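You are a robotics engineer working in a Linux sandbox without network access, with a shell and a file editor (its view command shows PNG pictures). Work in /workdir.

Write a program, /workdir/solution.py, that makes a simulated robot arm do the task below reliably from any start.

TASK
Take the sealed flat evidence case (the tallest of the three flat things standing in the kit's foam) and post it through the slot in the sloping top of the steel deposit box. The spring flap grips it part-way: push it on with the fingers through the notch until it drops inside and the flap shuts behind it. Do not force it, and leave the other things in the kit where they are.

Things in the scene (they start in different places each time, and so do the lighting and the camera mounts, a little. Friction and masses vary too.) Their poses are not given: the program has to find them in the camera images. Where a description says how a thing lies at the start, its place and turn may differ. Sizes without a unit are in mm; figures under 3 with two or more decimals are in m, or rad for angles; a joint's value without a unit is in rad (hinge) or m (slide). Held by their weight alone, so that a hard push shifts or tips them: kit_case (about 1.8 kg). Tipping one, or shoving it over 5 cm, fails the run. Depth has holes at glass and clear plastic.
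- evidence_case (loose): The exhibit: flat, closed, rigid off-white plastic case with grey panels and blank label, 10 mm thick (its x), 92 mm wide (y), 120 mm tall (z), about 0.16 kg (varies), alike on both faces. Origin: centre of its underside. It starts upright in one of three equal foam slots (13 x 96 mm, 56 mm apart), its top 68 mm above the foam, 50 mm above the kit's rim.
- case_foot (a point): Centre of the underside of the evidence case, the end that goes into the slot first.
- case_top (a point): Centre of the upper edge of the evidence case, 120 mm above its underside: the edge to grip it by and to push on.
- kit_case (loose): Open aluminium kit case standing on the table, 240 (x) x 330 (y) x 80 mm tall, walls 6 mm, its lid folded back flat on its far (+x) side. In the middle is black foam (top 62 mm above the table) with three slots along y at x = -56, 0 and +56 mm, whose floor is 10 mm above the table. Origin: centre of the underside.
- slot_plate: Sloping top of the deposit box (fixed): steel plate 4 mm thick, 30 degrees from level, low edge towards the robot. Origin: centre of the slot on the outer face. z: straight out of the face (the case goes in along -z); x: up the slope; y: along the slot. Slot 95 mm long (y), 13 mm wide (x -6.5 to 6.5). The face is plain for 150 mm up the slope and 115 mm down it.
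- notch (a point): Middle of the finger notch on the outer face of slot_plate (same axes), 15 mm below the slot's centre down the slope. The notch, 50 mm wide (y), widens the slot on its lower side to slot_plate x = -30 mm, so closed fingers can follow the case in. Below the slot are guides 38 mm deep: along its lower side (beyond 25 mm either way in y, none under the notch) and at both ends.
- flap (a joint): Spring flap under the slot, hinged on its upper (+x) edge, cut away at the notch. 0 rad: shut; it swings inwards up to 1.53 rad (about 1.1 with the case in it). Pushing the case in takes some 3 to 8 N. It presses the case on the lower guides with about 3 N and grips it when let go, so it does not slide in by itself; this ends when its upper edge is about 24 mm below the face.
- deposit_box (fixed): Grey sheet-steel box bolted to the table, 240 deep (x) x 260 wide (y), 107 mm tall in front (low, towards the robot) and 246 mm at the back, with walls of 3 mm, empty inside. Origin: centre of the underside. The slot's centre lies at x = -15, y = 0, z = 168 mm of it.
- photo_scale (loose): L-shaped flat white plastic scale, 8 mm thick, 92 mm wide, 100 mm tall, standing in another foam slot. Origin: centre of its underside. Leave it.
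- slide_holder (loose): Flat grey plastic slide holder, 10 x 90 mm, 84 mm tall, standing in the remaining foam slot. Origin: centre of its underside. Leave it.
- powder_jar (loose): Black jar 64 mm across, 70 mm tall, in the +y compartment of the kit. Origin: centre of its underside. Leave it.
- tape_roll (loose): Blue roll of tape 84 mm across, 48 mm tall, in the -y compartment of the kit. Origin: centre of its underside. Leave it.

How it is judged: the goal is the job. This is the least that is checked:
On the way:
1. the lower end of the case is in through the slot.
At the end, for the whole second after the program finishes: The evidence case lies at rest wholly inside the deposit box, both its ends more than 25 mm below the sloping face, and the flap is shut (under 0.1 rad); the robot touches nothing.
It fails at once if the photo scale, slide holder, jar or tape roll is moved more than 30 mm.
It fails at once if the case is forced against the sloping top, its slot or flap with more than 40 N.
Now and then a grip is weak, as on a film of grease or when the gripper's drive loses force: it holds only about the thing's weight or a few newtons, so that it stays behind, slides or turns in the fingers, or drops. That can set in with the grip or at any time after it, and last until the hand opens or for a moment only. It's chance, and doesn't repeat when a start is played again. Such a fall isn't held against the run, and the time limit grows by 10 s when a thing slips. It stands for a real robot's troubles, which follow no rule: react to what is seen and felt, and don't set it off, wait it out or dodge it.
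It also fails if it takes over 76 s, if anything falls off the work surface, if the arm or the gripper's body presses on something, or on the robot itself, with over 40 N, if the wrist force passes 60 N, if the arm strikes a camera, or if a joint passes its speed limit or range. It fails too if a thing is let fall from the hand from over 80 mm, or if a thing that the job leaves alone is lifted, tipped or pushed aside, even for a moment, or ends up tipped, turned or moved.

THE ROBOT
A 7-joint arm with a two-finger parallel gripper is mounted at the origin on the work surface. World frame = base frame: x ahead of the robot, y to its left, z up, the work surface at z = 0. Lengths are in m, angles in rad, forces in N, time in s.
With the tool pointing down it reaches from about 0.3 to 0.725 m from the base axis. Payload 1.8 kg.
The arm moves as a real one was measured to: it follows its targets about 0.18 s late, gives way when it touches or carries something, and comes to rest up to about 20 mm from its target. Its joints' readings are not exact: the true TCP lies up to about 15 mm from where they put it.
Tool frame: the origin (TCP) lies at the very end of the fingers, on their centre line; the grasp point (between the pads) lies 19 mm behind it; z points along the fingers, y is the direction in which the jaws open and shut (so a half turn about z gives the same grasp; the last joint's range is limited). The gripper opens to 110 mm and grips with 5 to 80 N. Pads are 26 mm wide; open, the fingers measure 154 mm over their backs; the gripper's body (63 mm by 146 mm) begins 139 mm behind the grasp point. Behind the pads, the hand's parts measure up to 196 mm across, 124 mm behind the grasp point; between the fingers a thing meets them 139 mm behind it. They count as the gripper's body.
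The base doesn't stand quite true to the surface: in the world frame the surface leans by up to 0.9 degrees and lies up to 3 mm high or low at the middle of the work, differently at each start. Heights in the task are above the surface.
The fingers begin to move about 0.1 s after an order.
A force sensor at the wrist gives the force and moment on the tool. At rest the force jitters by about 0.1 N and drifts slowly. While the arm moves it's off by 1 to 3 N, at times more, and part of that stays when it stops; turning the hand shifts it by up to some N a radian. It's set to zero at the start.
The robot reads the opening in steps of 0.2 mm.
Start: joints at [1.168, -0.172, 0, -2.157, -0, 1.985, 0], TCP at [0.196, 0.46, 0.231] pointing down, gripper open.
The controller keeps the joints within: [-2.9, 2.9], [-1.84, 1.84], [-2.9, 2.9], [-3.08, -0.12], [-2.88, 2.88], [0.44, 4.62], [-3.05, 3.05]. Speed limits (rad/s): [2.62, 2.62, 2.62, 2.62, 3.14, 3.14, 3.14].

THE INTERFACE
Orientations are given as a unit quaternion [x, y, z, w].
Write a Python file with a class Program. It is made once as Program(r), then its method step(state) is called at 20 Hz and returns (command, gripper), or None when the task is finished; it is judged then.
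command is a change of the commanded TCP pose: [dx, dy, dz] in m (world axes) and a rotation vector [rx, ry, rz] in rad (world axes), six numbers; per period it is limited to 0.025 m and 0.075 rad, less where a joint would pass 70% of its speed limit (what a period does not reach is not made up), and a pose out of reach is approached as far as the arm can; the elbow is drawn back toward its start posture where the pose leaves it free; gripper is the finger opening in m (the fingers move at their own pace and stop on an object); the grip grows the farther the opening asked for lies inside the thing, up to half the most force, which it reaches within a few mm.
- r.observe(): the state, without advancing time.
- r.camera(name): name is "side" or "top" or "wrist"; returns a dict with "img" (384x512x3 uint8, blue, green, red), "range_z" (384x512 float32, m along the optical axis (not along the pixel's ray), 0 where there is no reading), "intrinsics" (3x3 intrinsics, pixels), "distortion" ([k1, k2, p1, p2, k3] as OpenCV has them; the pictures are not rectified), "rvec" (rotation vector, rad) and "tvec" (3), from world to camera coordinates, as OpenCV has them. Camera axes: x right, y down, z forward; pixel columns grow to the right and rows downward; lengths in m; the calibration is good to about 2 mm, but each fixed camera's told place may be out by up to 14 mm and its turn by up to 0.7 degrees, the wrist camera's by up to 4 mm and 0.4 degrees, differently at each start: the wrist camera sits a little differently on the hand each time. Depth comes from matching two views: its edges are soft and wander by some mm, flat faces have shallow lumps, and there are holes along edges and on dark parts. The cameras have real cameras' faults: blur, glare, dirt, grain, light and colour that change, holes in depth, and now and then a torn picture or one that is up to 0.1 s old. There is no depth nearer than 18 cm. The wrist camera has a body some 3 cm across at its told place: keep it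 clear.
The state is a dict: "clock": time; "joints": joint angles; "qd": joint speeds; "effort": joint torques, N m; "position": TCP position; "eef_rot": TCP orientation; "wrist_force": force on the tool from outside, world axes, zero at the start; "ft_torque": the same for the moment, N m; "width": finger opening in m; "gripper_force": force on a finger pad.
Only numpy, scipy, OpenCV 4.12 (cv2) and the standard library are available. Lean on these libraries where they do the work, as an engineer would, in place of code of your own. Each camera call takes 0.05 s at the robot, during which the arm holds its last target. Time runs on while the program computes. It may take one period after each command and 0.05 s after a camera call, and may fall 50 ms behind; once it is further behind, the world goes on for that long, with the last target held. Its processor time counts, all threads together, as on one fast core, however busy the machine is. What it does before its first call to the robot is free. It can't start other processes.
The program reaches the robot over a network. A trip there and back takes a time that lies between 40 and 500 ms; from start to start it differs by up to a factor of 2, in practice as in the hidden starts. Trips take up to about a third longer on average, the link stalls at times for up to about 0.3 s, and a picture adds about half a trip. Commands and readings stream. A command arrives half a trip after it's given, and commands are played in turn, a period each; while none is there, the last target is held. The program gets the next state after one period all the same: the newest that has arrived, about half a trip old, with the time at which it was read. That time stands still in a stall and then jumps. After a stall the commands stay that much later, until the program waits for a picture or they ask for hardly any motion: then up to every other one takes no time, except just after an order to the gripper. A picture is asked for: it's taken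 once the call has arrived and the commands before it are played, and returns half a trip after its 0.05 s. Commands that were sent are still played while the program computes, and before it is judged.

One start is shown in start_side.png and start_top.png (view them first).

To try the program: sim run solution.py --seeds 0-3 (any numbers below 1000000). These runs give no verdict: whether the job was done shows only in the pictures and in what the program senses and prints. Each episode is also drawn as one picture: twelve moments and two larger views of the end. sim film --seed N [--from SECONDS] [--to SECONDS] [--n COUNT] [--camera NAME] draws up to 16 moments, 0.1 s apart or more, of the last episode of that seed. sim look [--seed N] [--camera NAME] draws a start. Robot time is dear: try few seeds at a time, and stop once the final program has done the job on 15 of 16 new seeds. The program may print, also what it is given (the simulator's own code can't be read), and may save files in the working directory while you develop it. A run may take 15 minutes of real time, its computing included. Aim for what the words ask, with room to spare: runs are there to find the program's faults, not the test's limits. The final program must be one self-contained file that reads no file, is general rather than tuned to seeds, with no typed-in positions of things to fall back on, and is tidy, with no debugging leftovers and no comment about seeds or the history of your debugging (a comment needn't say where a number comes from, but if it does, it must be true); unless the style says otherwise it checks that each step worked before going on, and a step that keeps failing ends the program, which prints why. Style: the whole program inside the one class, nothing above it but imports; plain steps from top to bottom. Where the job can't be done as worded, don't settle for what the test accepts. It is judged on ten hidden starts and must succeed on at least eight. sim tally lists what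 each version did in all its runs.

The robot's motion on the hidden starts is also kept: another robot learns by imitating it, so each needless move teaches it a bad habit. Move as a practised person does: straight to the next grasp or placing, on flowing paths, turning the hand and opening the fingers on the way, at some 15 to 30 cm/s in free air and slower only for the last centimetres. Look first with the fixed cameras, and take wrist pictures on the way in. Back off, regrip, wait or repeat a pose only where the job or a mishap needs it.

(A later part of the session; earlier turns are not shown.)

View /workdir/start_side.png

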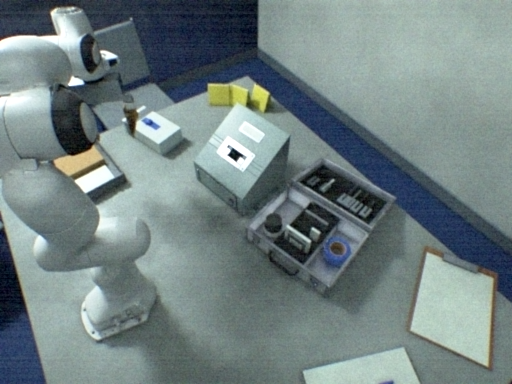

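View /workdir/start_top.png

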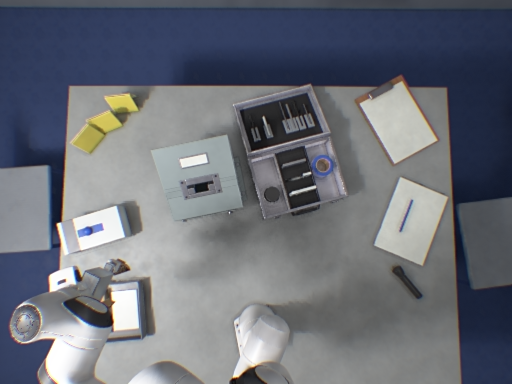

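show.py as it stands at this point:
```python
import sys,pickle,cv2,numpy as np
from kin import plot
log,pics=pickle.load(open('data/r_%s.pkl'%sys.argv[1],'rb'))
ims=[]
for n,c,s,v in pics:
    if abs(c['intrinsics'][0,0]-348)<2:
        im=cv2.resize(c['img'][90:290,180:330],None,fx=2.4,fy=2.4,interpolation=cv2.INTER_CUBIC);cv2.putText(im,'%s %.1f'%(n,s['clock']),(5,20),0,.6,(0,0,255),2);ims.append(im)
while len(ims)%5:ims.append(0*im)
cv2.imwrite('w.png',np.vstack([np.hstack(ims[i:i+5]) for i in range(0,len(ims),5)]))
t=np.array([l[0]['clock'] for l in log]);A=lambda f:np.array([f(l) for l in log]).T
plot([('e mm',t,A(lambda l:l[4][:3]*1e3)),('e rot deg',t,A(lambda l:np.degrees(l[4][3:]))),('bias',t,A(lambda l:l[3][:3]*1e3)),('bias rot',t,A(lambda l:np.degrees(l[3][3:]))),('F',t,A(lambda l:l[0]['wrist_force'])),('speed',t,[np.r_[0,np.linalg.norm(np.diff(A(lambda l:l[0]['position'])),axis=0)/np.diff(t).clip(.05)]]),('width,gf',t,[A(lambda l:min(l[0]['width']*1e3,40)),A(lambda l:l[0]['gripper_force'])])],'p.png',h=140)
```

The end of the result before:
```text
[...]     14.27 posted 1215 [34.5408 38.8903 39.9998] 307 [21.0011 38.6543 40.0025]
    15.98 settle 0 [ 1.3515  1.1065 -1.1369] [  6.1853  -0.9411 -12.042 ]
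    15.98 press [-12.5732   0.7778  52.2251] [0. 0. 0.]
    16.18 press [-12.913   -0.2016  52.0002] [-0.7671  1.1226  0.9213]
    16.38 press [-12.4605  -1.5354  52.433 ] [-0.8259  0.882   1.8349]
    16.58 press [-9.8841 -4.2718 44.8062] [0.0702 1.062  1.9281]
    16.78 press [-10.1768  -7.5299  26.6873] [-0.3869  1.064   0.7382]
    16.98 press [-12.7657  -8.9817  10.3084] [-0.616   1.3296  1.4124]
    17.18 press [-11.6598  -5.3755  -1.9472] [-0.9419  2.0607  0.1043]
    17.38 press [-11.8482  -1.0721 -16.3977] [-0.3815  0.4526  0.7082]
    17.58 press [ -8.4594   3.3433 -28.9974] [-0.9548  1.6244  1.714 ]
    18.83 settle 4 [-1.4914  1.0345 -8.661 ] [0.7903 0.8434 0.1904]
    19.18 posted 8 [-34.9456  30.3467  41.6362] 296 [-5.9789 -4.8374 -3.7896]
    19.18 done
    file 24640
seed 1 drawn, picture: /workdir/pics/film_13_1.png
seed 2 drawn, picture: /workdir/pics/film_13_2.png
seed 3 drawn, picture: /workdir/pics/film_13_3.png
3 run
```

```bash
cd /workdir; python3 show.py 9091; sim film --seed 2 --from 25.4 --to 30.2 --n 16 --camera wrist
```

View /workdir/p.png

View /workdir/w.png

View /workdir/pics/part_2_0.png

```text
picture: /workdir/pics/part_1_2.png
```

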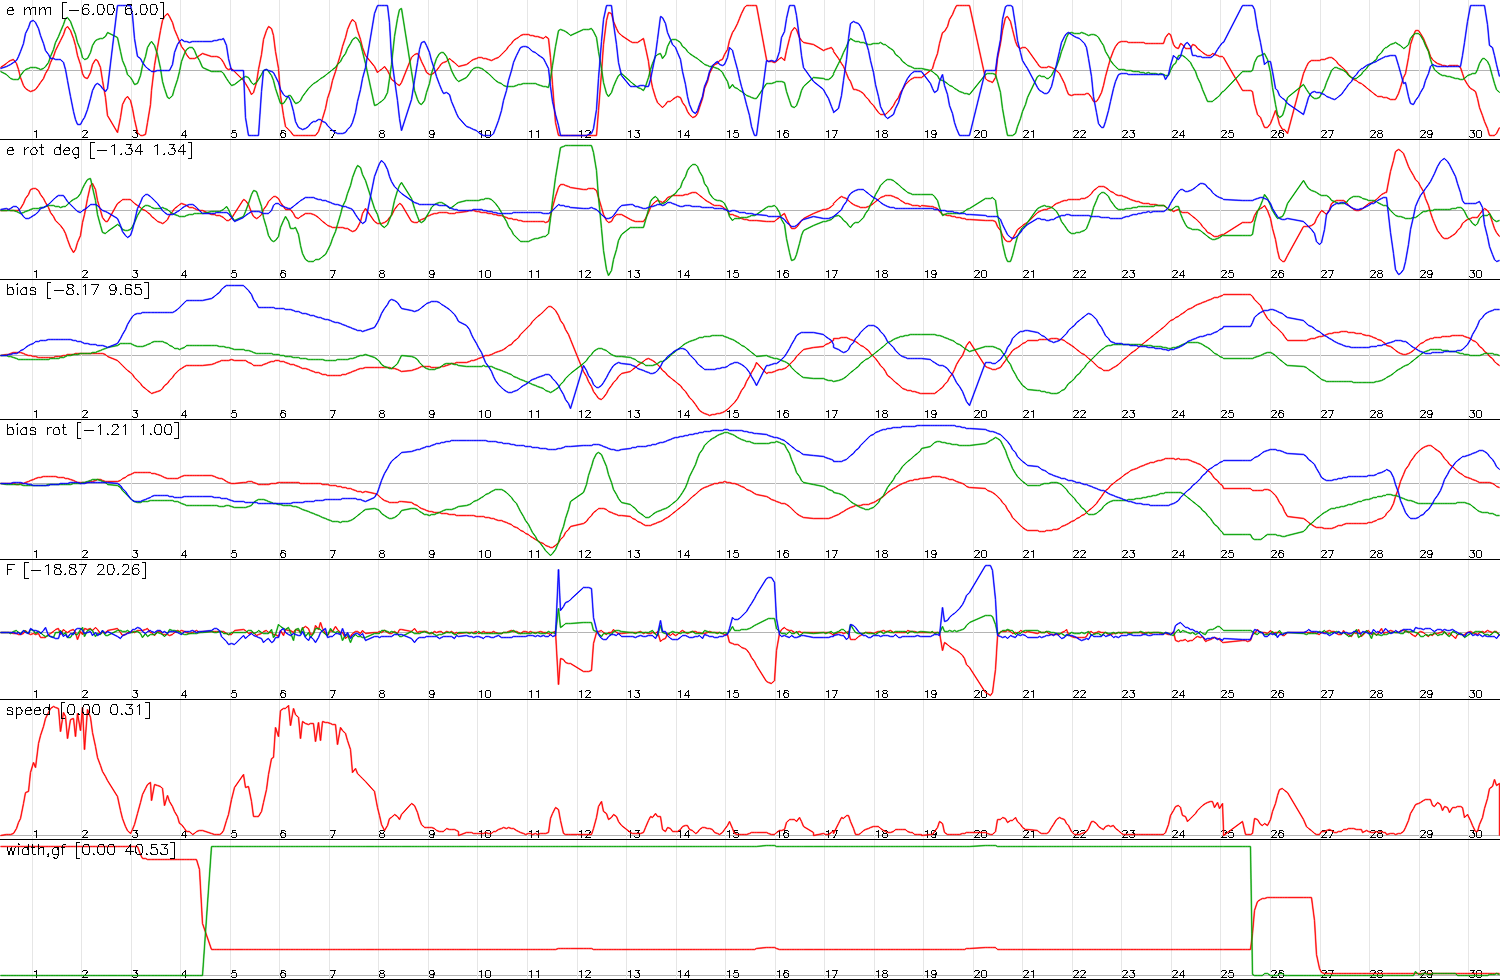

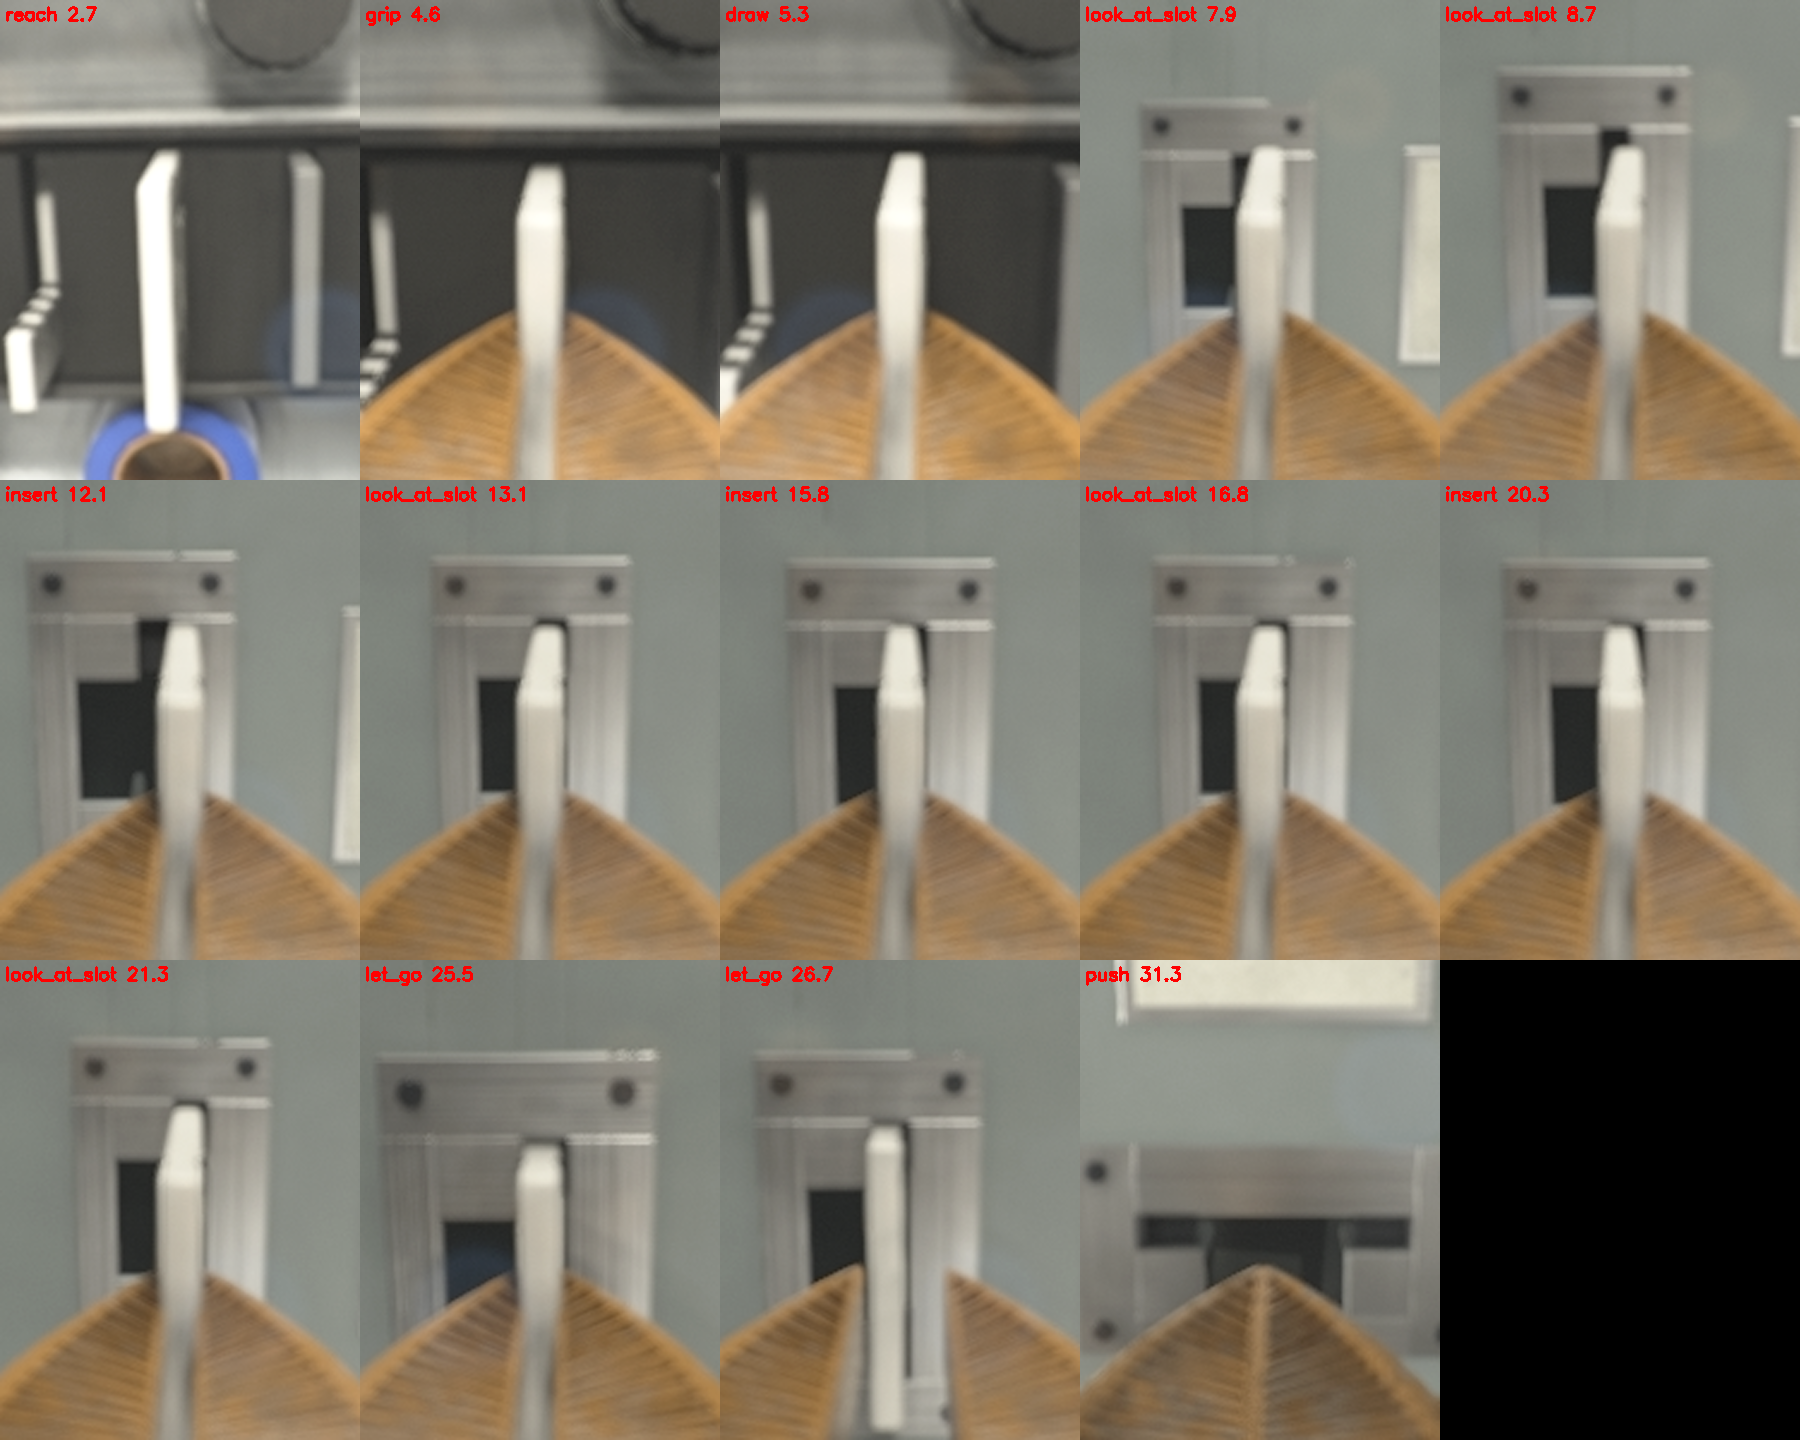

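```text
The path /workdir/pics/part_2_0.png does not exist. Please provide a valid path.
```

View /workdir/pics/part_1_2.png

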